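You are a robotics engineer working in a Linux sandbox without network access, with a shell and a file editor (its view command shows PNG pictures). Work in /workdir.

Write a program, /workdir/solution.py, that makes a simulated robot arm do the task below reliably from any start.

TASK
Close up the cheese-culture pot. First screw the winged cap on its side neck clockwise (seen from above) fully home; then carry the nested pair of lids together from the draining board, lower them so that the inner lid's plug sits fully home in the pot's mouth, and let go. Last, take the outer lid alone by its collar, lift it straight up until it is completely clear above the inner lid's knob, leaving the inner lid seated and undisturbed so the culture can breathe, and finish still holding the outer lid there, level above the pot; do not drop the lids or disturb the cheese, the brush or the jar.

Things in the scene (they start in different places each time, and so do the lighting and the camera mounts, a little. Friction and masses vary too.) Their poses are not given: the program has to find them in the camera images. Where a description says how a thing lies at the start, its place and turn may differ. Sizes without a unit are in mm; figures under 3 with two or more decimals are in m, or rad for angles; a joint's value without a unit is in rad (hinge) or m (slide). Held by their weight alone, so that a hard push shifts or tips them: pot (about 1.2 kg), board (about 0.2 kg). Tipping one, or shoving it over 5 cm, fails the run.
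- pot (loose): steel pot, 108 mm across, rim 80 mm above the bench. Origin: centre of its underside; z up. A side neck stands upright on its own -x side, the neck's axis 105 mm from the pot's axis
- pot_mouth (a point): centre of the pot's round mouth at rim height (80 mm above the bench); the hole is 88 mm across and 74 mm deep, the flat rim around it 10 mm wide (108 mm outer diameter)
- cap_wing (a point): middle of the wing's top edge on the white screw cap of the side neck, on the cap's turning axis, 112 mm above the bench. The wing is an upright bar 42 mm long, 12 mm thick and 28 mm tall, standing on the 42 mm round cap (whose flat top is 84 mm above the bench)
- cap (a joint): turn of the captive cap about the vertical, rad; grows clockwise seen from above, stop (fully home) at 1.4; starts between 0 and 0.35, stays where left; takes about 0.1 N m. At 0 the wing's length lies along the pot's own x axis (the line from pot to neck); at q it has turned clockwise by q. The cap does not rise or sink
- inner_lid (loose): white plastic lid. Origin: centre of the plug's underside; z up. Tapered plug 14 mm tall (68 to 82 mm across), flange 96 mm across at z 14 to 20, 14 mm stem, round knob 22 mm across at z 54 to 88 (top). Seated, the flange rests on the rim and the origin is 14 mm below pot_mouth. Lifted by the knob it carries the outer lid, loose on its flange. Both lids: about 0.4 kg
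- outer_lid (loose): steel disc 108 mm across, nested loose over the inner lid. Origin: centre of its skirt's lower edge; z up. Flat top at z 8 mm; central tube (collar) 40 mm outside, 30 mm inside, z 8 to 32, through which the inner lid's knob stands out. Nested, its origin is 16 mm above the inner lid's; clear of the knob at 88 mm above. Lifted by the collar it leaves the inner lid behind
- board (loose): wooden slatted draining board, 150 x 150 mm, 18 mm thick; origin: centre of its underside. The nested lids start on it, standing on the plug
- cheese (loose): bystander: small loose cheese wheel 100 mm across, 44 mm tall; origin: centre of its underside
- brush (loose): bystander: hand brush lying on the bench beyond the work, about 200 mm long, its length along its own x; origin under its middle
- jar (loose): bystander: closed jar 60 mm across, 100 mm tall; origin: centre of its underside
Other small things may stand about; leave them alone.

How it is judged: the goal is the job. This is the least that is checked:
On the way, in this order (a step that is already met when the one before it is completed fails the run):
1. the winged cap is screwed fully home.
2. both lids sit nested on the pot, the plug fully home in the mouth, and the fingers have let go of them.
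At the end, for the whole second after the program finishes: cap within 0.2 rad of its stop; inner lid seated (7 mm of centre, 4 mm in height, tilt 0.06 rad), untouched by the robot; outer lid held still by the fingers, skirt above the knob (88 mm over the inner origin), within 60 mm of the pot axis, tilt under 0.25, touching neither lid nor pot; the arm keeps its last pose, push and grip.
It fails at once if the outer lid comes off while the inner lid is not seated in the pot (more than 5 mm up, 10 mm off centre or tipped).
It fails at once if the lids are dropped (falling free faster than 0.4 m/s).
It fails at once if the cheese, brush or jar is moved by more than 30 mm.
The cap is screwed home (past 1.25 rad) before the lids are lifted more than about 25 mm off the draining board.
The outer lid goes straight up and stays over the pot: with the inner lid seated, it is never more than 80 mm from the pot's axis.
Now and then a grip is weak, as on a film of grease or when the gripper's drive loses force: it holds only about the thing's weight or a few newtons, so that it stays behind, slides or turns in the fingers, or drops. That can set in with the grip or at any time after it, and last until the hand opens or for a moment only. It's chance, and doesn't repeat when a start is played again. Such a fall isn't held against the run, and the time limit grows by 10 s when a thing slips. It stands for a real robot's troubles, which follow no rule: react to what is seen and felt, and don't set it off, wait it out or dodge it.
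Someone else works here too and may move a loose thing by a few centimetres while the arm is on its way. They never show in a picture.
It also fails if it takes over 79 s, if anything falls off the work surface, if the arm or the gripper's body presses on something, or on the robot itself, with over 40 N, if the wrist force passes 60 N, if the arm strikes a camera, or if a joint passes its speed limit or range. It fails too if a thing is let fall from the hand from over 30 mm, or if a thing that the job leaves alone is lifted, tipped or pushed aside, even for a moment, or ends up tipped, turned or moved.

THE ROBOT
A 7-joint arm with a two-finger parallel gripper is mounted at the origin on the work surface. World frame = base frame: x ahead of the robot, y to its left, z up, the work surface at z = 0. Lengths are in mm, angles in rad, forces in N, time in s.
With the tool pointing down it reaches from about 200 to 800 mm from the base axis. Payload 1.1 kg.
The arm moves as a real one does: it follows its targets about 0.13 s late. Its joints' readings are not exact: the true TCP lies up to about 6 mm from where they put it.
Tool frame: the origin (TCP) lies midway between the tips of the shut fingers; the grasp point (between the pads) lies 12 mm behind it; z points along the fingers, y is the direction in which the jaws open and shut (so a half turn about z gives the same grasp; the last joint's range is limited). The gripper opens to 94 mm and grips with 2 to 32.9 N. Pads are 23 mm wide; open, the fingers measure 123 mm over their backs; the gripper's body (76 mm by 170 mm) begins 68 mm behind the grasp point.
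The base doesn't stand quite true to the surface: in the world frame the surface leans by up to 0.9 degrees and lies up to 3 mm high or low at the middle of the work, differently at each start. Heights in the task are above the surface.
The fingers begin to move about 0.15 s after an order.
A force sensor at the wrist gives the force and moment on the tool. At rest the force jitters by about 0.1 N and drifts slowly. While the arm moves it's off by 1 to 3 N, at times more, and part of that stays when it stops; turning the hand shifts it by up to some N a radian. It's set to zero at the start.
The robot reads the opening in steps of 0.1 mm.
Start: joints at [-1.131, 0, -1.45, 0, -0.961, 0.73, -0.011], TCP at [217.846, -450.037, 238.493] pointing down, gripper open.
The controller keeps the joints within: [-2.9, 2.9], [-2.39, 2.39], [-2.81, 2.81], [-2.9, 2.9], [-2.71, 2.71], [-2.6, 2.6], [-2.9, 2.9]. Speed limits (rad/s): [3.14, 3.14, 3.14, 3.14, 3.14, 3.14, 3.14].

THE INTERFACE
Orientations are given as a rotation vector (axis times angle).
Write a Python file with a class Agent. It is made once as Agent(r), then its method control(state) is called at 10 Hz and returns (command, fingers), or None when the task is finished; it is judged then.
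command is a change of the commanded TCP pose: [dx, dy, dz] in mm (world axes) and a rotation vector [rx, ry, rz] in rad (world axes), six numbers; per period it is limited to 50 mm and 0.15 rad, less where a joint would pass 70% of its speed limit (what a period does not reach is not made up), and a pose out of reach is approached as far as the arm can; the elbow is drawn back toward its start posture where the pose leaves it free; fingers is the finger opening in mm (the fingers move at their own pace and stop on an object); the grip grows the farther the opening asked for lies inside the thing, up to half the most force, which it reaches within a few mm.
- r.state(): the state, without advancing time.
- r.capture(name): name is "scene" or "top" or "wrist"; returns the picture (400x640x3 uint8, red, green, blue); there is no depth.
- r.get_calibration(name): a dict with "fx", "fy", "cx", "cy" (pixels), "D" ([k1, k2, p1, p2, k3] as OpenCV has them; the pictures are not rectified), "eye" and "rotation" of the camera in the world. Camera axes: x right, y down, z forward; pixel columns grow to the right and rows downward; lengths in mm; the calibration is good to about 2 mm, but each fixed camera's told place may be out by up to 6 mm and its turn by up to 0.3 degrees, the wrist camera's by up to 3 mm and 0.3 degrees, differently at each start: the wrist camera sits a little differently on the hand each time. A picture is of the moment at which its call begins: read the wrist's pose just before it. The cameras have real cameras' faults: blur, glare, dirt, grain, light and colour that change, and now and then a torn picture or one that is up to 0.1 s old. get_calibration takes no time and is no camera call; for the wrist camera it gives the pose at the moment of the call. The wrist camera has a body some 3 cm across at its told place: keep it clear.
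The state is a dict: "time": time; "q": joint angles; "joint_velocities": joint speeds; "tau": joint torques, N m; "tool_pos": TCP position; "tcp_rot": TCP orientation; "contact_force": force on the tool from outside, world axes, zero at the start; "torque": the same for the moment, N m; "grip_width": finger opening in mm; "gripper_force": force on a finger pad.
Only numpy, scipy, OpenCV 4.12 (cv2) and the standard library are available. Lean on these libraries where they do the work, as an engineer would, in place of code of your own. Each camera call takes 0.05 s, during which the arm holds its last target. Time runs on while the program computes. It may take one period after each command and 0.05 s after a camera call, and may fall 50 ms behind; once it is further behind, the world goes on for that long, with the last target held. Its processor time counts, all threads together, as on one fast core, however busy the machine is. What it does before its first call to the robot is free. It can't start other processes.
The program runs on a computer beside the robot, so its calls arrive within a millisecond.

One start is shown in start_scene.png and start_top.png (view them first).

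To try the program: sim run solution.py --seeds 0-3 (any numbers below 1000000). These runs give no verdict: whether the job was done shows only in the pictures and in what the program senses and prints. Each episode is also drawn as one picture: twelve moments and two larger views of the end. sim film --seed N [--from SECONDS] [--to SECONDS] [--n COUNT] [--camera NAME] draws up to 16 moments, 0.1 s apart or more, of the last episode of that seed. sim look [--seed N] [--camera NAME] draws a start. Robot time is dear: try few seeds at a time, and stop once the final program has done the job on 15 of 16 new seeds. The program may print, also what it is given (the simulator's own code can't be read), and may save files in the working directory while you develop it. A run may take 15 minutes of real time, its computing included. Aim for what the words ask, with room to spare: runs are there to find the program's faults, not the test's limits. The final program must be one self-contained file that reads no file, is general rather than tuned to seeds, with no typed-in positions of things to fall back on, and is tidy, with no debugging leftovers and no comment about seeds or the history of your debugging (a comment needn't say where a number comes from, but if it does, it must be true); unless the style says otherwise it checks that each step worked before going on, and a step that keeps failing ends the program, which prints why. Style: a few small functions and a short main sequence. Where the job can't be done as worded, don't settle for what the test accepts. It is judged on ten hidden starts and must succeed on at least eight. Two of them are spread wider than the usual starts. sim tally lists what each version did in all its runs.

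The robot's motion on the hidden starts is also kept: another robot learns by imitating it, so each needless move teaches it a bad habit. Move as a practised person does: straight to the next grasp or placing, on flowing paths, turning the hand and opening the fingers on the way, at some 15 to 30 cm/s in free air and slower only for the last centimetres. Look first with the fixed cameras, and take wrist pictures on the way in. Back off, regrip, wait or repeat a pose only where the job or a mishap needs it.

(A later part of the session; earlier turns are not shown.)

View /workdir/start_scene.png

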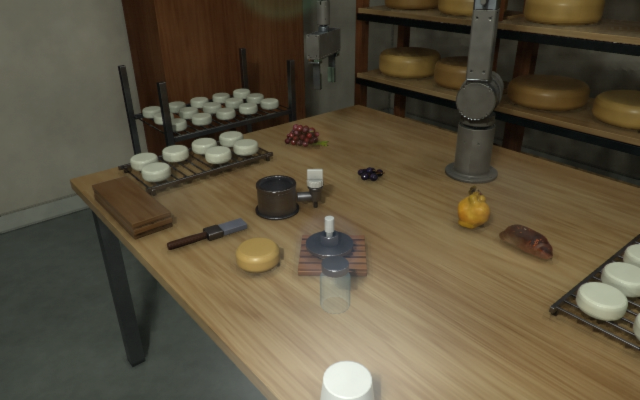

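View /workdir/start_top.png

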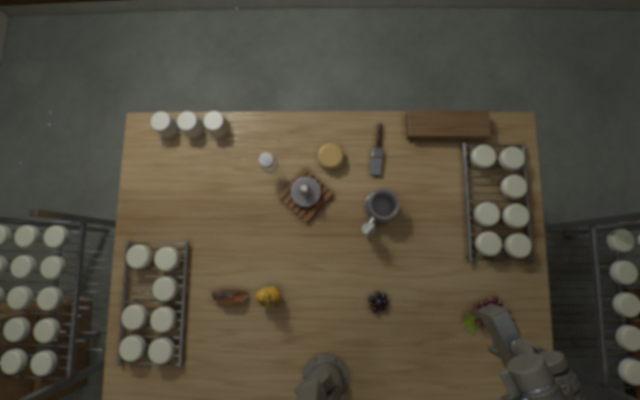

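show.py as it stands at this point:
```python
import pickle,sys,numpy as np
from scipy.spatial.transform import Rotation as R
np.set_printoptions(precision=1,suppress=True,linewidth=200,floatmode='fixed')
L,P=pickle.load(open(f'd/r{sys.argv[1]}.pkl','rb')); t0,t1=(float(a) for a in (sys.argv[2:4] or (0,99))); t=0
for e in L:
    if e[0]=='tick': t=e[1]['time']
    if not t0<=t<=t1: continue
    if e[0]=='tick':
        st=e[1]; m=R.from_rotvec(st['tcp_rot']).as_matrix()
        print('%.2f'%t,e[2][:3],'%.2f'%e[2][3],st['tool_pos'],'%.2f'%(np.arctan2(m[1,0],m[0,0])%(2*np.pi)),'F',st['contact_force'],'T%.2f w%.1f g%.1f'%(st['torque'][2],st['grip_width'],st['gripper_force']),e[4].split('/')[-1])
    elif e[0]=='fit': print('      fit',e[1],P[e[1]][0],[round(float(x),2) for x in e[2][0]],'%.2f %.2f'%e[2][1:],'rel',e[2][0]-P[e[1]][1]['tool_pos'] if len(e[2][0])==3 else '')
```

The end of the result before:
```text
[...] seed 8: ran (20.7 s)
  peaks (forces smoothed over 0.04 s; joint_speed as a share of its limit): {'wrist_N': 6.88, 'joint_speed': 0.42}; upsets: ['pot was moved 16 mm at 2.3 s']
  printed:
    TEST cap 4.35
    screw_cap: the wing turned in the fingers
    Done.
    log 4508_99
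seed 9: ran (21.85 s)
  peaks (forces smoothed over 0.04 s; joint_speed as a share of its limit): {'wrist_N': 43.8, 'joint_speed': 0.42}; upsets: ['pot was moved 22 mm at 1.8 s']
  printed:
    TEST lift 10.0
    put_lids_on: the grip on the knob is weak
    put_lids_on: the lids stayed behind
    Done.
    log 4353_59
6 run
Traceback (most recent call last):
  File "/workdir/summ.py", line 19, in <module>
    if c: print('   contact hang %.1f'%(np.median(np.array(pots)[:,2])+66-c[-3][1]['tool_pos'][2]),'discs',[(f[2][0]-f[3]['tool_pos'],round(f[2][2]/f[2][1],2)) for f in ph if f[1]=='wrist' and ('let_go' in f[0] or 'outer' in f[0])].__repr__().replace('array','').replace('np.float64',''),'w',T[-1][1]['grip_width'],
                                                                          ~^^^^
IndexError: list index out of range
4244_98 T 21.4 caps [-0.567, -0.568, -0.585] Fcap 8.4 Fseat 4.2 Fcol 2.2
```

```bash
cd /workdir; python3 show.py 4227_40 12.2 17.5; echo;  python3 show.py 4353_59 9.8 12.2; echo; python3 show.py 4627_174 11.2 19.5;  sim film --seed 5 --from 12.3 --to 17 --n 12 --camera wrist;sim film --seed 6 --from 11.2 --to 18 --n 12 --camera wrist
```

```text
12.25 [507.0  78.4 184.0] 1.45 [531.9  22.5 188.2] 1.44 F [ 1.1 -0.0 -3.3] T0.03 w21.5 g16.4 carry_lids
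12.35 [496.3 103.2 184.0] 1.45 [521.2  47.3 188.3] 1.44 F [ 0.8  0.4 -3.2] T0.01 w21.5 g16.4 carry_lids
      fit 15 wrist [511.03, 74.08, 127.1] 0.61 0.60 rel [  0.5   1.9 -61.1]
      fit 15 wrist [511.02, 74.08, 127.07] 0.61 0.60 rel [  0.5   1.9 -61.2]
12.45 [485.7 128.0 183.3] 1.45 [510.6  72.1 188.2] 1.44 F [ 0.4 -0.4 -4.0] T0.02 w21.5 g16.4 carry_lids
12.60 [475.0 152.8 183.3] 1.45 [498.2 102.6 189.3] 1.45 F [ 0.7 -0.4  0.2] T0.04 w23.3 g0.0 carry_lids
12.70 [465.9 174.2 183.3] 1.45 [489.9 122.9 189.1] 1.44 F [ 0.7 -0.2 -0.3] T0.01 w23.6 g0.0 carry_lids
12.80 [458.7 190.8 183.3] 1.45 [479.7 146.5 188.8] 1.44 F [ 0.8 -0.3  0.2] T0.00 w23.6 g0.0 carry_lids
      fit 16 scene [441.86, 207.7, 0.17] 0.93 0.77 rel [ -28.4   39.3 -188.6]
12.90 [453.5 203.0 183.3] 1.45 [470.2 168.4 188.8] 1.44 F [ 0.0  0.2 -0.9] T0.02 w19.2 g0.0 carry_lids
13.05 [452.6 206.3 189.8] 1.45 [460.8 190.3 188.4] 1.45 F [ 0.4  0.1 -0.1] T0.02 w13.2 g0.0 search_for_lids
13.15 [455.7 200.8 202.8] 1.45 [456.1 199.7 187.7] 1.45 F [ 0.1  0.6 -0.3] T0.03 w13.1 g0.0 search_for_lids
13.25 [459.3 193.4 222.3] 1.45 [451.7 203.3 188.2] 1.45 F [-0.1  0.7 -1.2] T0.03 w17.5 g0.0 search_for_lids
13.35 [460.8 190.3 237.6] 1.45 [451.2 202.6 197.9] 1.45 F [-0.2  0.9 -1.1] T0.02 w35.1 g0.0 search_for_lids
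13.45 [460.8 190.3 247.8] 1.45 [455.4 198.6 216.5] 1.45 F [1.1 0.3 0.5] T0.02 w53.3 g0.0 search_for_lids
13.55 [460.8 190.3 253.3] 1.45 [458.2 194.9 233.3] 1.45 F [ 0.2 -0.5  1.1] T0.00 w57.5 g0.0 search_for_lids
13.65 [460.8 190.3 254.2] 1.45 [459.6 192.9 245.2] 1.45 F [ 0.4 -0.3  0.3] T0.01 w58.0 g0.0 search_for_lids
      fit 17 wrist [442.23, 214.86, 78.94, 0.0, -0.0] 0.84 0.49 rel 
      fit 17 wrist [441.94, 211.53, 75.48, 0.44, -0.05] 0.85 0.55 rel 
      fit 17 wrist [442.17, 214.98, 79.15, 0.0, -0.0] 0.83 0.54 rel 
      fit 17 wrist [441.69, 211.65, 75.66, 0.46, -0.09] 0.85 0.56 rel 
      fit 17 wrist [442.24, 214.96, 79.06, 0.0, -0.0] 0.83 0.54 rel 
      fit 17 wrist [440.33, 203.53, 89.15, 0.36, -0.07] 0.88 0.39 rel 
13.75 [456.9 195.5 245.3] 1.45 [460.3 191.7 252.0] 1.45 F [ 0.9 -0.4  0.4] T0.02 w58.0 g0.0 approach
      fit 18 wrist [442.17, 215.07, 55.0] 0.83 0.48 rel [ -18.3   24.5 -199.4]
13.95 [449.0 205.9 229.8] 1.45 [460.5 190.5 254.4] 1.45 F [ 0.8 -0.3 -0.1] T0.01 w58.0 g0.0 approach
14.10 [444.1 212.4 217.4] 1.45 [459.1 192.4 248.8] 1.44 F [ 0.4 -0.1  0.9] T0.00 w58.0 g0.0 approach
      fit 19 wrist [442.43, 215.18, 55.04] 0.85 0.51 rel [  -9.7   15.2 -180.6]
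14.20 [442.2 215.0 207.7] 1.45 [452.2 200.0 235.6] 1.44 F [ 0.6  0.5 -0.0] T0.03 w58.0 g0.0 approach
14.35 [442.2 215.0 199.4] 1.45 [443.9 209.9 218.2] 1.45 F [ 0.3 -0.2 -0.5] T0.01 w58.0 g0.0 approach
      fit 20 wrist [442.53, 215.1, 55.34] 0.80 0.52 rel [  -0.3    1.7 -155.3]
14.45 [442.5 215.1 184.6] 1.45 [442.8 213.4 210.7] 1.45 F [0.6 0.2 0.2] T0.02 w58.0 g0.0 approach
14.60 [442.5 215.1 171.4] 1.45 [442.3 214.6 201.0] 1.45 F [ 0.4 -0.3  0.3] T0.01 w58.0 g0.0 approach
      fit 21 wrist [442.68, 215.35, 55.36] 0.75 0.44 rel [  -0.9    0.1 -136.6]
14.70 [442.5 215.1 163.3] 1.45 [443.6 215.2 191.9] 1.45 F [0.6 0.1 0.6] T0.01 w58.0 g0.0 approach
14.85 [442.5 215.1 159.7] 1.45 [442.2 214.6 174.3] 1.45 F [ 0.3 -0.4  0.2] T0.00 w58.0 g0.0 approach
      fit 22 wrist [442.68, 215.47, 55.7] 0.60 0.43 rel [   0.0    0.7 -111.3]
14.95 [442.7 215.5 150.4] 1.45 [442.6 214.8 167.0] 1.45 F [ 0.6 -0.2 -0.2] T0.02 w58.0 g0.0 approach
15.10 [442.7 215.5 142.2] 1.45 [442.8 214.9 160.3] 1.45 F [0.4 0.3 0.3] T0.00 w58.0 g0.0 approach
      fit 23 wrist [442.47, 215.46, 55.99] 0.58 0.43 rel [ -1.0   0.3 -97.7]
15.20 [442.5 215.5 135.1] 1.45 [443.5 215.2 153.7] 1.45 F [-0.4 -0.1  0.3] T0.01 w58.0 g0.0 approach
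15.35 [442.5 215.5 129.6] 1.45 [442.5 214.7 142.7] 1.45 F [ 0.5 -0.2 -0.4] T0.02 w58.0 g0.0 approach
15.45 [442.5 215.5 124.1] 1.45 [442.9 214.9 137.3] 1.45 F [ 0.6 -0.2  0.1] T0.01 w58.0 g0.0 approach
15.55 [442.5 215.5 118.6] 1.45 [442.8 214.8 131.5] 1.45 F [ 0.3 -0.0 -0.2] T0.02 w58.0 g0.0 approach
15.65 [442.5 215.5 113.5] 1.45 [442.8 214.8 125.9] 1.45 F [ 0.6 -0.5  0.1] T0.02 w58.0 g0.0 approach
15.75 [442.5 215.5 113.5] 1.45 [442.8 214.8 120.5] 1.45 F [ 0.3  0.0 -0.2] T0.01 w58.0 g0.0 grip
15.85 [442.5 215.5 113.5] 1.45 [442.4 215.0 115.6] 1.45 F [ 0.8 -0.3 -0.3] T0.01 w58.0 g0.0 grip
15.95 [442.5 215.5 113.5] 1.45 [442.1 215.2 114.1] 1.45 F [ 0.1  0.0 -0.1] T-0.00 w53.5 g0.0 grip
16.05 [442.5 215.5 113.5] 1.45 [442.4 215.4 114.1] 1.45 F [ 0.3 -0.1  0.1] T0.01 w35.9 g0.0 grip
16.15 [442.5 215.5 113.5] 1.45 [442.4 215.4 114.1] 1.45 F [ 0.3 -0.3  0.2] T-0.00 w17.7 g0.0 grip
16.25 [442.5 215.5 113.5] 1.45 [442.4 215.4 114.1] 1.45 F [ 0.3 -0.2  0.1] T0.01 w13.6 g0.0 grip
16.35 [442.5 215.5 113.5] 1.45 [442.5 215.4 114.1] 1.45 F [ 0.3 -0.2  0.1] T0.01 w13.1 g0.0 release
16.45 [442.5 215.5 113.5] 1.45 [442.5 215.4 114.1] 1.45 F [ 0.4 -0.1  0.1] T0.01 w13.0 g0.0 release
16.55 [442.5 215.5 113.5] 1.45 [442.5 215.5 114.1] 1.45 F [ 0.3 -0.2  0.1] T0.02 w17.4 g0.0 grip
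16.65 [442.5 215.5 113.5] 1.45 [442.6 215.5 114.1] 1.45 F [ 0.4 -0.1  0.1] T0.01 w35.1 g0.0 grip
16.75 [442.5 215.5 113.5] 1.45 [442.6 215.5 114.1] 1.45 F [ 0.3 -0.1  0.1] T0.02 w46.3 g0.0 grip
16.85 [442.5 215.5 113.5] 1.45 [442.6 215.5 114.1] 1.45 F [ 0.4 -0.2  0.1] T0.00 w31.3 g0.0 grip
16.95 [442.5 215.5 113.5] 1.45 [442.6 215.5 114.2] 1.45 F [ 0.3 -0.2  0.1] T0.00 w16.1 g0.0 grip
17.05 [442.5 215.5 113.5] 1.45 [442.7 215.5 114.2] 1.45 F [ 0.4 -0.2  0.1] T0.01 w13.3 g0.0 grip
17.15 [442.5 215.5 113.5] 1.45 [442.7 215.5 114.2] 1.45 F [ 0.5 -0.3  0.2] T0.01 w13.1 g0.0 release
17.25 [442.5 215.5 113.5] 1.45 [442.7 215.5 114.2] 1.45 F [ 0.4 -0.2  0.3] T0.03 w13.0 g0.0 release
17.35 [442.5 215.5 113.5] 1.45 [442.7 215.6 114.2] 1.45 F [ 0.3 -0.1  0.1] T0.02 w17.4 g0.0 grip
17.45 [442.5 215.5 113.5] 1.45 [442.8 215.6 114.2] 1.45 F [ 0.3 -0.2  0.1] T0.01 w35.1 g0.0 grip

9.80 [594.7 149.0  93.1] 1.55 [594.8 148.5  79.0] 1.55 F [ 1.5 -0.4 -0.4] T0.00 w21.5 g16.4 lift_lids
9.90 [594.7 149.0  98.3] 1.55 [591.0 147.6  79.5] 1.55 F [-0.2 -0.7 -4.2] T-0.00 w21.5 g16.4 lift_lids
10.00 [594.7 149.0 106.8] 1.55 [590.8 147.6  84.8] 1.55 F [-0.6 -0.1 -4.5] T-0.01 w21.5 g16.4 lift_lids
      fit 12 wrist [591.59, 149.47, 35.22] 0.62 0.62 rel [ -1.4   1.4 -58.6]
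      fit 12 wrist [591.59, 149.46, 35.14] 0.62 0.62 rel [ -1.4   1.4 -58.7]
10.10 [594.7 149.0 120.6] 1.55 [593.0 148.1  93.8] 1.55 F [-0.5 -0.6 -3.9] T0.00 w21.5 g16.4 lift_lids
10.25 [594.7 149.0 114.1] 1.55 [595.4 148.7 108.2] 1.55 F [-1.0 -0.5 -0.2] T0.01 w23.3 g0.1 lower
10.35 [594.7 149.0 103.4] 1.55 [595.9 148.8 117.9] 1.55 F [-0.4 -0.6  0.3] T-0.00 w23.6 g0.0 lower
10.45 [594.7 149.0  95.8] 1.55 [596.6 149.0 119.3] 1.55 F [-0.7 -0.4 -0.3] T-0.01 w23.6 g0.0 lower
10.55 [594.7 149.0  90.5] 1.55 [597.8 149.3 115.9] 1.55 F [-0.3 -0.3  0.4] T-0.00 w19.2 g0.0 lower
10.65 [594.7 149.0  95.0] 1.55 [597.0 149.1 107.0] 1.55 F [-6.2 -0.9 32.8] T0.00 w13.8 g16.4 release
10.75 [594.7 149.0 103.4] 1.55 [596.9 149.1 106.8] 1.55 F [-11.3  -1.0  42.8] T0.02 w13.2 g22.0 release
10.85 [594.7 149.0 107.0] 1.55 [598.8 149.2 107.0] 1.55 F [ 1.1 -5.2 32.3] T0.05 w17.6 g15.9 release
10.95 [594.7 149.0 117.1] 1.55 [602.5 149.6 108.5] 1.55 F [ 5.4 -1.1 20.0] T-0.00 w35.2 g9.5 approach
11.05 [594.7 149.0 133.7] 1.55 [601.3 149.4 110.3] 1.55 F [ 2.6  0.2 10.1] T-0.02 w53.3 g5.0 approach
11.15 [594.7 149.0 147.3] 1.55 [594.3 147.7 112.1] 1.55 F [-0.9 -0.7 -1.3] T-0.00 w57.5 g0.0 approach
      fit 13 wrist [586.82, 145.37, 29.85] 0.63 0.51 rel [ -5.5  -1.8 -94.2]
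11.25 [589.5 146.3 151.1] 1.55 [592.3 147.2 124.0] 1.55 F [ 0.4 -0.7 -1.2] T0.01 w58.0 g0.0 approach
11.40 [588.4 145.8 145.2] 1.55 [595.5 148.0 145.9] 1.55 F [ 0.6 -0.6  0.3] T-0.00 w58.0 g0.0 approach
      fit 14 wrist [588.26, 145.44, 21.24] 0.74 0.61 rel [  -5.5   -1.6 -131.6]
11.50 [588.3 145.4 135.9] 1.55 [593.7 147.0 152.8] 1.55 F [-0.1 -0.8  0.8] T0.00 w58.0 g0.0 approach
11.65 [588.3 145.4 124.4] 1.55 [590.7 145.3 148.9] 1.55 F [-0.7 -0.8 -0.6] T0.01 w58.0 g0.0 approach
      fit 15 wrist [588.14, 145.48, 21.46] 0.63 0.55 rel [  -0.3    1.1 -120.4]
11.75 [588.6 145.7 113.9] 1.55 [588.4 144.4 141.9] 1.55 F [-0.4 -0.4 -0.4] T-0.00 w58.0 g0.0 approach
11.90 [588.6 145.7 105.4] 1.55 [588.2 144.4 129.1] 1.55 F [-0.4 -0.7  0.2] T0.01 w58.0 g0.0 approach
      fit 16 wrist [588.15, 145.88, 21.05] 0.57 0.48 rel [ -0.7   0.8 -98.4]
12.00 [588.1 145.8  98.4] 1.55 [588.9 145.0 119.4] 1.55 F [ 0.2 -0.5  0.9] T0.01 w58.0 g0.0 approach
12.15 [588.1 145.8  92.9] 1.55 [588.1 144.9 106.5] 1.55 F [-0.5  0.1 -0.6] T0.01 w58.0 g0.0 approach

11.25 [ 648.7 -206.0  181.0] 1.56 [ 641.8 -183.2  191.3] 1.55 F [ 0.3 -0.3 -3.8] T-0.01 w21.5 g16.4 carry_lids
11.35 [ 649.8 -210.2  172.6] 1.56 [ 645.2 -194.1  190.2] 1.56 F [ 0.2 -0.0 -3.1] T-0.01 w21.5 g16.4 carry_lids
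11.45 [ 649.8 -210.4  164.8] 1.56 [ 648.8 -204.0  185.1] 1.56 F [ 0.4 -0.4  0.5] T-0.01 w22.8 g0.0 carry_lids
      fit 15 scene [653.16, -202.17, 3.89] 0.69 0.45 rel [   3.4    7.2 -174.2]
      fit 16 wrist [652.09, -209.38, 112.96] 0.61 0.16 rel [  0.5   1.6 -62.7]
      fit 16 wrist [652.67, -210.05, 77.88] 0.64 0.52 rel [  1.1   0.9 -97.8]
11.55 [ 649.8 -210.4  166.6] 1.56 [ 649.8 -209.3  178.1] 1.55 F [-0.1 -0.4  0.1] T-0.01 w23.4 g0.0 rise
11.75 [ 649.8 -210.4  175.0] 1.56 [ 651.4 -211.3  169.7] 1.56 F [ 0.4 -0.2  0.1] T-0.01 w23.6 g0.0 rise
11.85 [ 649.8 -210.4  189.9] 1.56 [ 651.2 -211.2  169.3] 1.56 F [ 0.5 -0.2  0.4] T0.00 w19.2 g0.0 rise
11.95 [ 649.8 -210.4  204.4] 1.56 [ 648.9 -210.4  170.7] 1.56 F [-0.2 -0.6 -1.1] T-0.01 w13.8 g0.0 rise
12.05 [ 649.8 -210.4  214.1] 1.56 [ 649.4 -210.6  181.6] 1.56 F [-0.2 -0.5 -0.2] T-0.01 w13.1 g0.0 rise
12.15 [ 649.8 -210.4  218.9] 1.56 [ 650.1 -210.8  196.2] 1.56 F [ 0.3 -0.1  0.3] T-0.01 w13.0 g0.0 rise
12.25 [ 649.8 -210.4  219.4] 1.56 [ 650.7 -211.0  209.3] 1.56 F [ 0.4 -0.9  0.4] T-0.00 w13.0 g0.0 rise
      fit 17 scene [647.34, -225.59, 3.89] 0.63 0.43 rel [  -3.4  -14.5 -213.1]
12.35 [ 650.8 -211.1  226.3] 1.56 [ 650.8 -211.1  217.0] 1.56 F [ 0.5 -0.8  1.0] T-0.01 w13.0 g0.0 search_for_lids
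12.50 [ 650.8 -211.1  239.8] 1.56 [ 649.9 -210.8  220.0] 1.56 F [ 0.3 -0.2 -0.5] T-0.01 w13.0 g0.0 search_for_lids
12.60 [ 650.8 -211.1  250.6] 1.56 [ 650.1 -210.8  226.9] 1.56 F [ 0.5 -1.1 -0.6] T0.00 w17.4 g0.0 search_for_lids
12.70 [ 650.8 -211.1  256.7] 1.56 [ 650.9 -211.1  239.6] 1.56 F [-0.6 -0.2  0.1] T-0.01 w35.1 g0.0 search_for_lids
12.80 [ 650.8 -211.1  257.9] 1.56 [ 651.6 -211.3  251.9] 1.56 F [-0.6 -0.1  0.4] T0.00 w53.2 g0.0 search_for_lids
      fit 18 wrist [651.51, -211.06, 95.23, -0.0, -0.0] 0.94 0.75 rel 
      fit 18 wrist [651.49, -211.1, 95.68, -0.01, -0.0] 0.94 0.74 rel 
      fit 18 wrist [651.5, -211.08, 95.35, -0.0, -0.0] 0.94 0.76 rel 
      fit 18 wrist [651.57, -211.06, 95.39, -0.01, -0.0] 0.94 0.74 rel 
      fit 18 wrist [651.34, -211.87, 96.77, -0.0, -0.0] 0.94 0.71 rel 
      fit 18 wrist [651.5, -211.32, 95.32, -0.01, -0.0] 0.94 0.76 rel 
      fit 19 wrist [651.58, -211.08, 71.2] 0.94 0.76 rel [   0.1    0.2 -189.9]
12.90 [ 651.6 -211.1  249.4] 1.56 [ 651.7 -211.3  259.4] 1.56 F [-0.0  0.1  0.3] T-0.00 w57.5 g0.0 approach
13.10 [ 651.6 -211.1  234.4] 1.56 [ 651.0 -211.1  261.2] 1.56 F [ 0.3 -0.4 -0.0] T0.00 w58.0 g0.0 approach
      fit 20 wrist [651.59, -211.07, 71.31] 0.93 0.73 rel [  -0.8    0.5 -185.6]
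13.20 [ 651.6 -211.1  217.4] 1.56 [ 652.4 -211.6  256.9] 1.56 F [0.5 0.2 0.8] T0.01 w58.0 g0.0 approach
13.35 [ 651.6 -211.1  200.4] 1.56 [ 651.3 -211.2  236.9] 1.56 F [-0.0 -0.7  0.2] T-0.00 w58.0 g0.0 approach
      fit 21 wrist [651.58, -210.89, 71.77] 0.79 0.62 rel [  -0.4    0.6 -150.5]
13.45 [ 651.6 -210.9  187.4] 1.56 [ 652.0 -211.5  222.2] 1.56 F [ 0.0 -0.6 -0.2] T0.00 w58.0 g0.0 approach
13.60 [ 651.6 -210.9  179.4] 1.56 [ 650.8 -211.1  200.9] 1.56 F [-0.1  0.4 -0.2] T-0.00 w58.0 g0.0 approach
      fit 22 wrist [651.66, -210.72, 71.53] 0.63 0.49 rel [  -0.0    0.6 -119.5]
13.70 [ 651.7 -210.7  168.8] 1.56 [ 651.7 -211.4  191.0] 1.56 F [ 0.0 -0.4 -0.2] T-0.01 w58.0 g0.0 approach
13.85 [ 651.7 -210.7  160.1] 1.56 [ 651.4 -211.3  179.6] 1.56 F [ 0.4 -0.4  0.5] T0.00 w58.0 g0.0 approach
      fit 23 wrist [651.6, -210.94, 71.82] 0.58 0.43 rel [  -0.6    0.6 -100.4]
13.95 [ 651.6 -210.9  152.6] 1.56 [ 652.2 -211.5  172.2] 1.56 F [ 0.1 -0.3  0.2] T-0.01 w58.0 g0.0 approach
14.10 [ 651.6 -210.9  147.0] 1.56 [ 651.3 -211.2  160.5] 1.56 F [-0.3 -0.1  0.1] T0.01 w58.0 g0.0 approach
14.20 [ 651.6 -210.9  141.5] 1.56 [ 651.9 -211.4  155.0] 1.56 F [ 0.4 -0.1  0.5] T-0.00 w58.0 g0.0 approach
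14.30 [ 651.6 -210.9  136.0] 1.56 [ 651.8 -211.4  149.0] 1.56 F [ 0.0 -0.1  0.4] T-0.01 w58.0 g0.0 approach
14.40 [ 651.6 -210.9  130.5] 1.56 [ 651.8 -211.4  143.3] 1.56 F [-0.3 -0.3  0.1] T-0.01 w58.0 g0.0 approach
14.50 [ 651.6 -210.9  128.7] 1.56 [ 651.8 -211.4  137.8] 1.56 F [ 0.4 -0.4  0.2] T0.00 w58.0 g0.0 approach
14.60 [ 651.6 -210.9  128.7] 1.56 [ 651.6 -211.3  132.6] 1.56 F [ 0.1 -0.2 -0.1] T-0.01 w58.0 g0.0 grip
14.70 [ 651.6 -210.9  128.7] 1.56 [ 651.4 -211.3  129.8] 1.56 F [ 0.5 -0.5  0.1] T-0.01 w58.0 g0.0 grip
14.80 [ 651.6 -210.9  128.7] 1.56 [ 651.7 -211.3  129.4] 1.56 F [ 0.3 -0.3  0.4] T0.00 w53.5 g0.0 grip
14.90 [ 651.6 -210.9  128.7] 1.56 [ 651.8 -211.4  129.4] 1.56 F [ 0.1 -0.1  0.4] T0.00 w35.9 g0.0 grip
15.00 [ 651.6 -210.9  128.7] 1.56 [ 651.7 -211.4  129.4] 1.56 F [-2.1 -0.0  1.1] T0.00 w21.5 g16.5 grip
      fit 24 wrist [651.71, -210.14, 70.01] 0.61 0.49 rel [  0.0   1.3 -59.4]
      fit 24 wrist [651.66, -210.0, 69.85] 0.61 0.50 rel [ -0.0   1.4 -59.6]
15.10 [ 651.6 -210.9  133.6] 1.56 [ 651.7 -211.4  129.4] 1.56 F [-1.9  0.3  1.3] T-0.00 w21.5 g16.5 lift_lids
15.25 [ 651.6 -210.9  129.1] 1.56 [ 651.7 -211.4  129.4] 1.56 F [-1.8 -0.4  0.5] T0.00 w21.8 g5.0 lower
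15.35 [ 651.6 -210.9  128.7] 1.56 [ 651.7 -211.4  129.4] 1.56 F [-1.8 -0.3  0.5] T0.01 w21.8 g4.8 lower
15.45 [ 651.6 -210.9  128.7] 1.56 [ 651.7 -211.4  129.4] 1.56 F [-1.6 -0.4  0.5] T-0.00 w21.8 g4.8 put_back
15.55 [ 651.6 -210.9  128.7] 1.56 [ 651.6 -211.4  129.4] 1.56 F [-0.5 -0.6  0.3] T-0.01 w21.8 g4.8 put_back
15.65 [ 651.6 -210.9  128.7] 1.56 [ 651.6 -211.4  129.3] 1.56 F [-0.4 -0.3  0.8] T0.00 w21.8 g4.8 release
15.75 [ 651.6 -210.9  128.7] 1.56 [ 651.6 -211.4  129.3] 1.56 F [-0.1 -0.3  0.7] T-0.00 w21.8 g4.8 release
15.85 [ 651.6 -210.9  128.7] 1.56 [ 651.7 -211.4  129.2] 1.56 F [ 0.5 -0.3  0.2] T0.00 w26.3 g0.0 grip
15.95 [ 651.6 -210.9  128.7] 1.56 [ 651.5 -211.3  129.2] 1.56 F [ 0.2 -0.3  0.2] T0.01 w43.9 g0.0 grip
16.05 [ 651.6 -210.9  128.7] 1.56 [ 651.4 -211.3  129.2] 1.56 F [ 0.3 -0.3  0.2] T0.00 w51.6 g0.0 grip
16.15 [ 651.6 -210.9  128.7] 1.56 [ 651.3 -211.3  129.1] 1.56 F [ 0.2 -0.2  0.2] T-0.00 w35.7 g0.0 grip
16.25 [ 651.6 -210.9  128.7] 1.56 [ 651.3 -211.3  129.1] 1.56 F [ 0.3 -0.0  0.7] T0.01 w21.5 g16.5 grip
      fit 25 wrist [651.46, -209.95, 70.27] 0.61 0.51 rel [  0.2   1.3 -58.8]
      fit 25 wrist [651.41, -210.05, 69.87] 0.61 0.50 rel [  0.1   1.2 -59.2]
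16.35 [ 651.6 -210.9  133.5] 1.56 [ 651.3 -211.3  129.1] 1.56 F [ 0.2 -0.3  0.3] T-0.01 w21.5 g16.5 lift_lids
16.50 [ 651.6 -210.9  138.2] 1.56 [ 651.1 -211.2  129.1] 1.56 F [ 0.4 -0.3 -3.4] T0.01 w21.5 g16.4 lift_lids
16.60 [ 651.6 -210.9  144.0] 1.56 [ 651.1 -211.2  130.9] 1.56 F [ 0.5 -0.4 -4.1] T-0.01 w21.5 g16.4 lift_lids
16.70 [ 651.6 -210.9  152.0] 1.56 [ 651.1 -211.2  134.6] 1.56 F [ 0.5 -0.5 -4.0] T0.00 w21.5 g16.4 lift_lids
      fit 26 wrist [651.04, -209.62, 79.87] 0.61 0.56 rel [  0.1   1.5 -59.1]
      fit 26 wrist [650.92, -210.02, 79.79] 0.61 0.50 rel [ -0.0   1.1 -59.2]
16.80 [ 651.6 -210.9  162.7] 1.56 [ 651.0 -211.1  138.9] 1.56 F [ 0.1 -0.3 -3.9] T-0.01 w21.5 g16.4 lift_lids
16.95 [ 651.6 -210.9  169.5] 1.56 [ 651.2 -211.2  148.7] 1.56 F [ 0.3 -0.5 -3.8] T-0.01 w21.5 g16.4 lift_lids
      fit 27 scene [655.34, -205.59, 3.89] 0.03 0.00 rel [   4.2    5.6 -154.5]
17.05 [ 648.9 -216.9  171.6] 1.56 [ 651.2 -211.2  158.4] 1.56 F [-0.3 -0.7 -3.9] T0.01 w21.5 g16.4 carry_lids
17.20 [ 644.5 -226.8  171.6] 1.56 [ 652.4 -211.9  170.2] 1.55 F [ 0.7  0.4 -3.3] T0.00 w21.5 g16.4 carry_lids
17.30 [ 642.0 -232.3  168.3] 1.56 [ 649.9 -215.9  172.1] 1.56 F [-0.3  0.8 -4.0] T0.01 w21.5 g16.4 carry_lids
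17.40 [ 641.5 -233.4  162.7] 1.56 [ 646.9 -224.6  173.7] 1.56 F [-0.0  0.4 -3.8] T0.01 w21.5 g16.4 carry_lids
      fit 28 scene [656.38, -204.99, 3.89] 0.75 0.58 rel [  11.7   27.0 -169.8]
17.50 [ 644.9 -225.6  166.9] 1.56 [ 644.7 -232.0  173.7] 1.55 F [ 0.9 -0.4 -3.0] T-0.00 w21.5 g16.4 carry_lids
17.65 [ 648.6 -217.1  170.8] 1.56 [ 641.4 -233.9  167.1] 1.55 F [-0.4  0.6 -4.8] T0.01 w21.5 g16.4 carry_lids
17.75 [ 650.4 -213.0  169.7] 1.56 [ 641.9 -232.4  167.0] 1.55 F [ 0.6 -1.4 -4.2] T-0.00 w21.5 g16.4 carry_lids
17.85 [ 650.5 -212.8  164.6] 1.56 [ 643.6 -224.2  168.4] 1.55 F [-0.1  0.2 -3.7] T-0.00 w21.5 g16.4 carry_lids
17.95 [ 650.5 -212.8  159.3] 1.56 [ 647.3 -217.2  170.4] 1.55 F [ 0.4  0.1 -3.4] T0.01 w21.5 g16.4 carry_lids
      fit 29 scene [656.01, -205.15, 3.89] 0.66 0.55 rel [   6.6    9.2 -166.6]
18.05 [ 650.5 -212.8  153.3] 1.56 [ 649.4 -214.3  170.5] 1.55 F [-0.3  0.3 -3.5] T-0.02 w21.5 g16.4 lower_lids
18.20 [ 650.5 -212.8  147.3] 1.56 [ 652.7 -214.3  166.0] 1.56 F [ 0.3 -0.5 -2.9] T0.01 w21.5 g16.4 lower_lids
18.30 [ 650.5 -212.8  141.3] 1.56 [ 651.9 -213.9  158.6] 1.56 F [ 0.4 -0.5 -3.3] T0.00 w21.5 g16.4 lower_lids
18.40 [ 650.5 -212.8  137.0] 1.56 [ 651.1 -213.5  150.6] 1.56 F [ 0.6 -0.3 -3.3] T0.01 w21.5 g16.4 lower_lids
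18.50 [ 650.5 -212.8  134.5] 1.56 [ 650.7 -213.3  143.8] 1.56 F [ 0.0 -0.1 -3.3] T0.00 w21.5 g16.4 lower_lids
18.60 [ 650.5 -212.8  133.0] 1.56 [ 650.6 -213.2  138.8] 1.56 F [ 0.5 -0.1 -4.1] T0.00 w21.5 g16.4 lower_lids
18.70 [ 650.5 -212.8  131.7] 1.56 [ 650.6 -213.2  135.9] 1.56 F [ 0.3 -0.3 -3.7] T-0.01 w21.5 g16.4 lower_lids
18.80 [ 650.5 -212.8  130.4] 1.56 [ 650.7 -213.2  134.2] 1.56 F [ 0.1 -0.1 -3.4] T-0.01 w21.5 g16.4 lower_lids
18.90 [ 650.5 -212.8  129.1] 1.56 [ 650.8 -213.2  133.0] 1.56 F [ 0.1 -0.4 -3.7] T-0.01 w21.5 g16.4 lower_lids
19.00 [ 650.5 -212.8  127.8] 1.56 [ 650.8 -213.2  131.6] 1.56 F [-0.1 -0.3 -3.6] T-0.01 w21.5 g16.4 lower_lids
19.10 [ 650.5 -212.8  126.5] 1.56 [ 650.8 -213.2  130.3] 1.56 F [ 0.2 -0.2 -3.6] T0.01 w21.5 g16.4 lower_lids
19.20 [ 650.5 -212.8  126.5] 1.56 [ 650.8 -213.2  129.1] 1.56 F [-0.3  0.2 -0.1] T0.01 w21.5 g16.5 release
19.30 [ 650.5 -212.8  126.5] 1.56 [ 650.9 -213.3  129.1] 1.56 F [-1.2  0.7  3.2] T0.00 w21.5 g16.5 release
      fit 30 wrist [651.02, -211.89, 70.5] 0.60 0.56 rel [ -0.7   1.7 -58.3]
      fit 30 wrist [651.02, -211.89, 70.54] 0.60 0.56 rel [ -0.7   1.7 -58.3]
19.40 [ 650.5 -212.8  120.0] 1.56 [ 651.7 -213.5  128.8] 1.56 F [ 0.6 -0.3 -0.0] T-0.01 w25.9 g0.0 lower
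picture: /workdir/pics/part_1_5.png
picture: /workdir/pics/part_2_6.png
```

View /workdir/pics/part_1_5.png

```bash
cd /workdir; sim film --seed 5 --from 12.4 --to 13.5 --n 12 --camera scene; python3 show.py 4006_243 16.7 20;  python3 show.py 4244_98 10.4 13.2
```

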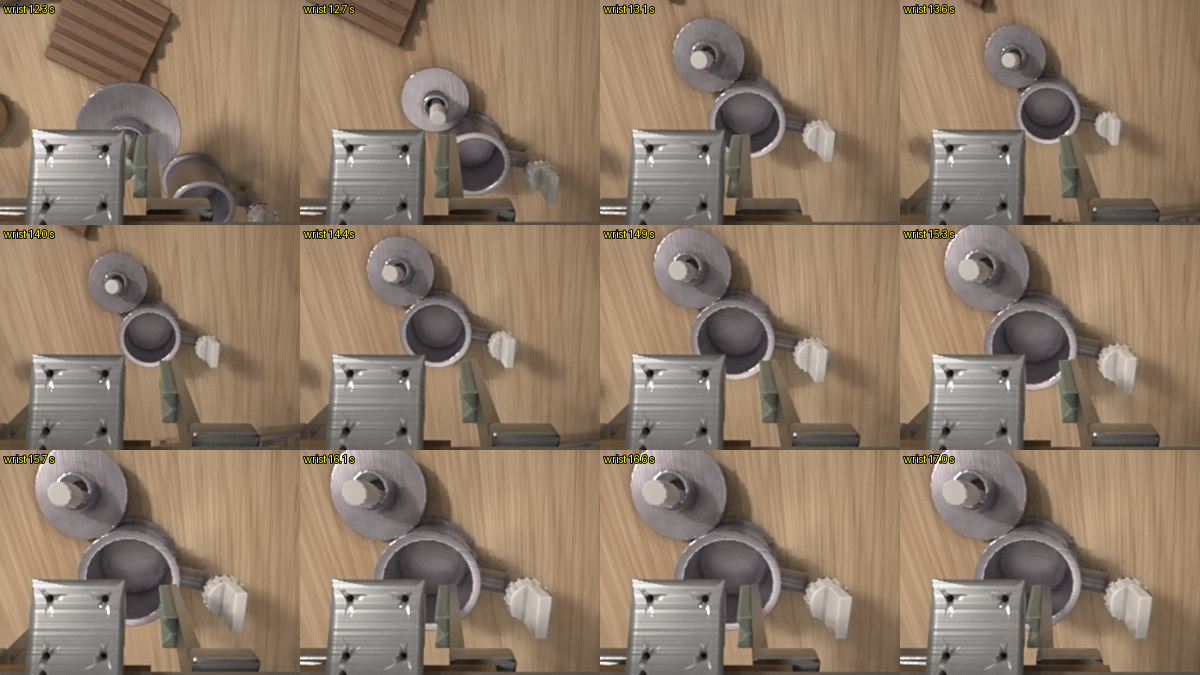

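```text
picture: /workdir/pics/part_3_5.png
16.70 [630.5 135.7 187.1] 1.36 [630.9 135.5 162.2] 1.36 F [ 0.5 -0.1 -1.7] T0.02 w40.0 g16.4 draw_off
16.80 [630.5 135.7 196.0] 1.36 [630.8 135.5 174.1] 1.36 F [ 0.7 -0.5 -1.4] T0.01 w40.0 g16.4 draw_off
16.90 [630.5 135.7 200.2] 1.36 [630.9 135.5 185.7] 1.36 F [-0.2 -0.7 -1.3] T-0.00 w40.0 g16.4 draw_off
17.00 [630.5 135.7 193.7] 1.36 [631.2 135.6 195.3] 1.36 F [-0.1 -0.7  0.2] T0.00 w41.3 g0.0 lower
17.10 [630.5 135.7 180.7] 1.36 [631.7 135.7 200.3] 1.36 F [ 0.4 -0.2  0.5] T0.01 w41.9 g0.0 lower
17.20 [630.5 135.7 167.7] 1.36 [632.2 135.8 199.8] 1.36 F [ 0.5 -0.3  1.3] T-0.01 w42.0 g0.0 lower
17.30 [630.5 135.7 154.7] 1.36 [631.7 135.7 191.0] 1.36 F [ 0.3 -0.3  1.0] T0.00 w37.6 g0.0 lower
17.40 [630.5 135.7 151.5] 1.36 [631.3 135.6 177.8] 1.36 F [-0.4 -0.6  0.6] T0.00 w31.8 g0.0 release
17.50 [630.5 135.7 158.0] 1.36 [630.5 135.4 163.1] 1.36 F [-0.3 -0.6 -1.6] T-0.01 w31.1 g0.0 release
17.60 [630.5 135.7 169.4] 1.36 [629.4 135.2 155.3] 1.36 F [-0.1 -0.4 -0.8] T0.02 w35.5 g0.0 release
17.70 [630.5 135.7 171.2] 1.36 [629.1 135.1 155.2] 1.36 F [ 0.1 -0.3 -0.9] T0.00 w53.2 g0.0 lower
17.80 [630.5 135.7 163.2] 1.36 [629.7 135.3 161.1] 1.36 F [ 0.2 -0.1 -0.1] T0.00 w64.4 g0.0 lower
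17.90 [630.5 135.7 150.2] 1.36 [631.2 135.6 165.5] 1.36 F [ 0.4 -0.1  0.5] T-0.00 w65.8 g0.0 lower
18.00 [630.5 135.7 137.2] 1.36 [632.2 135.8 165.2] 1.36 F [ 0.6 -0.3  1.3] T-0.00 w65.9 g0.0 lower
18.10 [630.5 135.7 126.7] 1.36 [631.9 135.7 157.9] 1.36 F [ 0.1 -0.1 -0.3] T0.01 w66.0 g0.0 lower
18.20 [630.5 135.7 119.4] 1.36 [631.5 135.6 146.0] 1.36 F [ 0.5 -0.7  0.2] T0.01 w66.0 g0.0 lower
18.30 [630.5 135.7 114.3] 1.36 [630.7 135.5 133.0] 1.36 F [-0.1 -0.8 -0.3] T-0.00 w66.0 g0.0 lower
18.40 [630.5 135.7 109.8] 1.36 [630.3 135.4 123.2] 1.36 F [ 0.0 -0.3 -0.1] T0.01 w66.0 g0.0 lower
18.50 [630.5 135.7 105.3] 1.36 [630.5 135.4 116.8] 1.36 F [ 0.2 -0.3  0.1] T0.00 w66.0 g0.0 lower
18.60 [630.5 135.7 102.3] 1.36 [630.7 135.5 112.0] 1.36 F [ 0.1 -0.6 -0.3] T0.01 w66.0 g0.0 lower
18.70 [630.5 135.7 102.3] 1.36 [630.7 135.5 107.5] 1.36 F [-0.2 -0.2 -0.1] T0.00 w66.0 g0.0 grip
18.80 [630.5 135.7 102.3] 1.36 [630.5 135.4 104.1] 1.36 F [ 0.4 -0.1 -0.1] T-0.00 w66.0 g0.0 grip
18.90 [630.5 135.7 102.3] 1.36 [630.5 135.4 103.1] 1.36 F [ 0.1 -0.3 -0.0] T0.00 w61.5 g0.0 grip
19.00 [630.5 135.7 102.3] 1.36 [630.7 135.4 103.1] 1.36 F [ 0.6  0.1 -0.0] T-0.01 w43.9 g0.1 grip
19.10 [630.5 135.7 102.3] 1.36 [630.9 135.2 103.2] 1.36 F [ 0.3 -0.7 -0.1] T0.01 w39.3 g16.4 grip
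19.20 [630.5 135.7 103.8] 1.36 [630.9 135.2 103.2] 1.36 F [ 0.2 -0.3 -0.1] T-0.01 w39.3 g16.4 draw_off
19.30 [630.5 135.7 105.3] 1.36 [630.9 135.2 103.2] 1.36 F [ 0.3 -0.6  0.6] T-0.01 w38.9 g16.4 draw_off
19.40 [630.5 135.7 106.8] 1.36 [630.9 135.2 103.2] 1.36 F [ 0.2 -0.6  0.6] T0.01 w38.9 g16.5 draw_off
19.50 [630.5 135.7 108.3] 1.36 [630.9 135.2 103.2] 1.36 F [ 0.5 -0.6  0.3] T-0.01 w38.9 g16.4 draw_off
19.60 [630.5 135.7 109.8] 1.36 [630.2 135.0 103.3] 1.36 F [ 0.7 -0.2  1.7] T0.00 w38.9 g16.5 draw_off
19.70 [630.5 135.7 111.3] 1.36 [628.8 134.7 103.6] 1.36 F [ 0.0 -0.4 -1.6] T-0.00 w38.9 g16.4 draw_off
19.80 [630.5 135.7 112.8] 1.36 [628.5 134.7 105.0] 1.36 F [-0.1 -0.4 -1.7] T0.01 w38.9 g16.4 draw_off
19.90 [630.5 135.7 114.3] 1.36 [629.2 134.8 107.1] 1.36 F [ 0.1 -0.2 -1.5] T-0.01 w38.9 g16.4 draw_off
20.00 [630.5 135.7 116.6] 1.36 [629.8 134.9 110.2] 1.36 F [-0.1 -0.3 -1.4] T-0.00 w38.9 g16.4 draw_off
      fit 18 wrist [630.65, 135.95, 80.89] 0.52 0.39 rel [  0.4   0.9 -32.5]
      fit 18 wrist [629.31, 134.29, 76.34] 0.57 0.38 rel [ -1.0  -0.8 -37.0]
10.50 [668.8  91.7 183.3] 1.16 [681.7 144.7 185.7] 1.16 F [ 0.5  1.7 -3.3] T-0.00 w21.5 g16.4 carry_lids
10.60 [663.9  65.2 183.3] 1.16 [675.7 123.4 185.9] 1.16 F [-0.2  0.9 -4.8] T-0.01 w21.5 g16.4 carry_lids
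10.70 [659.0  38.6 183.3] 1.16 [670.7  97.4 186.5] 1.16 F [ 0.4  0.3 -0.4] T-0.00 w22.8 g0.0 carry_lids
10.80 [654.1  12.1 183.3] 1.16 [666.6  70.7 188.4] 1.16 F [0.5 0.2 0.0] T0.00 w23.4 g0.0 carry_lids
10.90 [649.2 -14.5 183.3] 1.16 [661.7  44.0 188.7] 1.16 F [-0.7  0.7  0.0] T0.00 w23.6 g0.0 carry_lids
      fit 14 wrist [660.0, 20.78, 123.73] 0.61 0.22 rel [  3.3   3.3 -64.9]
      fit 14 wrist [658.09, 18.39, 101.3] 0.64 0.14 rel [  1.4   0.9 -87.3]
11.00 [644.3 -41.0 183.3] 1.16 [656.7  17.4 188.6] 1.16 F [0.5 1.7 0.3] T-0.01 w19.2 g0.0 carry_lids
11.15 [641.4 -58.0 189.8] 1.16 [650.7 -15.2 188.3] 1.16 F [0.6 1.1 0.4] T0.01 w13.2 g0.0 search_for_lids
11.25 [640.3 -65.5 196.5] 1.16 [646.3 -35.4 187.7] 1.16 F [-0.3  0.7 -0.7] T0.00 w13.1 g0.0 search_for_lids
11.35 [641.1 -63.3 198.2] 1.16 [643.5 -53.9 191.2] 1.16 F [-0.2  0.0 -0.3] T0.00 w17.5 g0.0 search_for_lids
11.45 [643.0 -54.8 198.2] 1.16 [639.4 -63.5 193.5] 1.16 F [ 0.0  0.5 -0.3] T0.00 w35.1 g0.0 search_for_lids
11.55 [646.0 -39.8 198.2] 1.16 [639.5 -64.8 196.5] 1.16 F [ 0.0  0.7 -0.3] T0.00 w53.3 g0.0 search_for_lids
11.65 [648.5 -26.8 198.2] 1.16 [641.4 -61.5 200.0] 1.15 F [ 0.3 -0.1 -0.3] T-0.00 w57.5 g0.0 search_for_lids
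11.75 [650.1 -18.7 198.2] 1.16 [644.2 -48.3 203.0] 1.15 F [0.4 1.0 0.0] T-0.01 w58.0 g0.0 search_for_lids
11.85 [650.7 -15.2 198.2] 1.16 [646.5 -33.0 202.3] 1.16 F [-0.1  0.5  0.4] T0.01 w58.0 g0.0 search_for_lids
11.95 [650.7 -15.2 198.2] 1.16 [648.7 -22.1 200.6] 1.16 F [0.0 1.0 0.6] T0.00 w58.0 g0.0 search_for_lids
      fit 15 wrist [647.37, 19.84, 29.43, -0.0, 0.0] 0.74 0.58 rel 
      fit 15 wrist [647.2, 19.49, 29.9, -0.05, 0.0] 0.74 0.72 rel 
      fit 15 wrist [647.32, 19.78, 30.41, -0.0, 0.0] 0.74 0.60 rel 
      fit 15 wrist [647.19, 19.46, 30.18, -0.05, 0.0] 0.74 0.72 rel 
      fit 15 wrist [647.35, 19.82, 31.0, -0.0, 0.0] 0.74 0.58 rel 
      fit 15 wrist [647.26, 19.56, 30.27, -0.04, 0.0] 0.74 0.71 rel 
12.05 [650.1  -8.8 194.0] 1.16 [649.9 -16.6 199.5] 1.16 F [0.1 0.7 0.1] T0.01 w58.0 g0.0 search_for_lids
12.20 [649.0   4.2 193.8] 1.16 [650.6 -14.8 199.2] 1.16 F [ 0.2  0.4 -0.1] T0.01 w58.0 g0.0 search_for_lids
12.30 [648.0  14.9 193.8] 1.16 [651.8 -10.0 199.2] 1.16 F [-0.1 -0.1  0.0] T-0.00 w58.0 g0.0 search_for_lids
12.40 [647.5  20.8 193.8] 1.16 [651.4   0.6 196.5] 1.16 F [0.4 0.1 0.1] T-0.01 w58.0 g0.0 search_for_lids
12.50 [647.4  21.9 193.8] 1.16 [649.7  11.9 193.2] 1.16 F [-0.3  0.5  0.0] T-0.00 w58.0 g0.0 search_for_lids
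      fit 16 wrist [647.97, 20.43, 28.05, -0.0, -0.0] 0.93 0.74 rel 
      fit 16 wrist [647.93, 20.37, 28.83, -0.04, 0.01] 0.93 0.92 rel 
      fit 16 wrist [647.97, 20.39, 28.11, -0.0, -0.0] 0.93 0.73 rel 
      fit 16 wrist [647.96, 20.38, 28.86, -0.04, 0.01] 0.93 0.92 rel 
      fit 16 wrist [647.94, 20.6, 28.58, -0.0, -0.0] 0.93 0.76 rel 
      fit 16 wrist [647.92, 20.4, 28.88, -0.04, 0.01] 0.93 0.92 rel 
12.60 [648.6  22.5 187.3] 1.16 [648.5  19.2 191.6] 1.16 F [-0.0  1.4 -0.2] T0.01 w58.0 g0.0 approach
12.75 [648.6  22.5 174.3] 1.16 [648.4  22.0 192.7] 1.16 F [-0.2  0.7  0.7] T0.01 w58.0 g0.0 approach
12.85 [648.6  22.5 157.3] 1.16 [648.5  22.1 189.3] 1.16 F [-0.1  0.7  0.5] T0.02 w58.0 g0.0 approach
12.95 [648.6  22.5 140.3] 1.16 [649.2  22.1 180.5] 1.16 F [-0.1  0.5  0.5] T-0.00 w58.0 g0.0 approach
13.05 [648.6  22.5 125.4] 1.16 [649.5  22.1 166.2] 1.16 F [-0.1  1.0  1.1] T0.01 w58.0 g0.0 approach
13.15 [648.6  22.5 115.2] 1.16 [648.9  22.1 147.5] 1.16 F [ 0.1  0.4 -0.5] T0.00 w58.0 g0.0 approach
```

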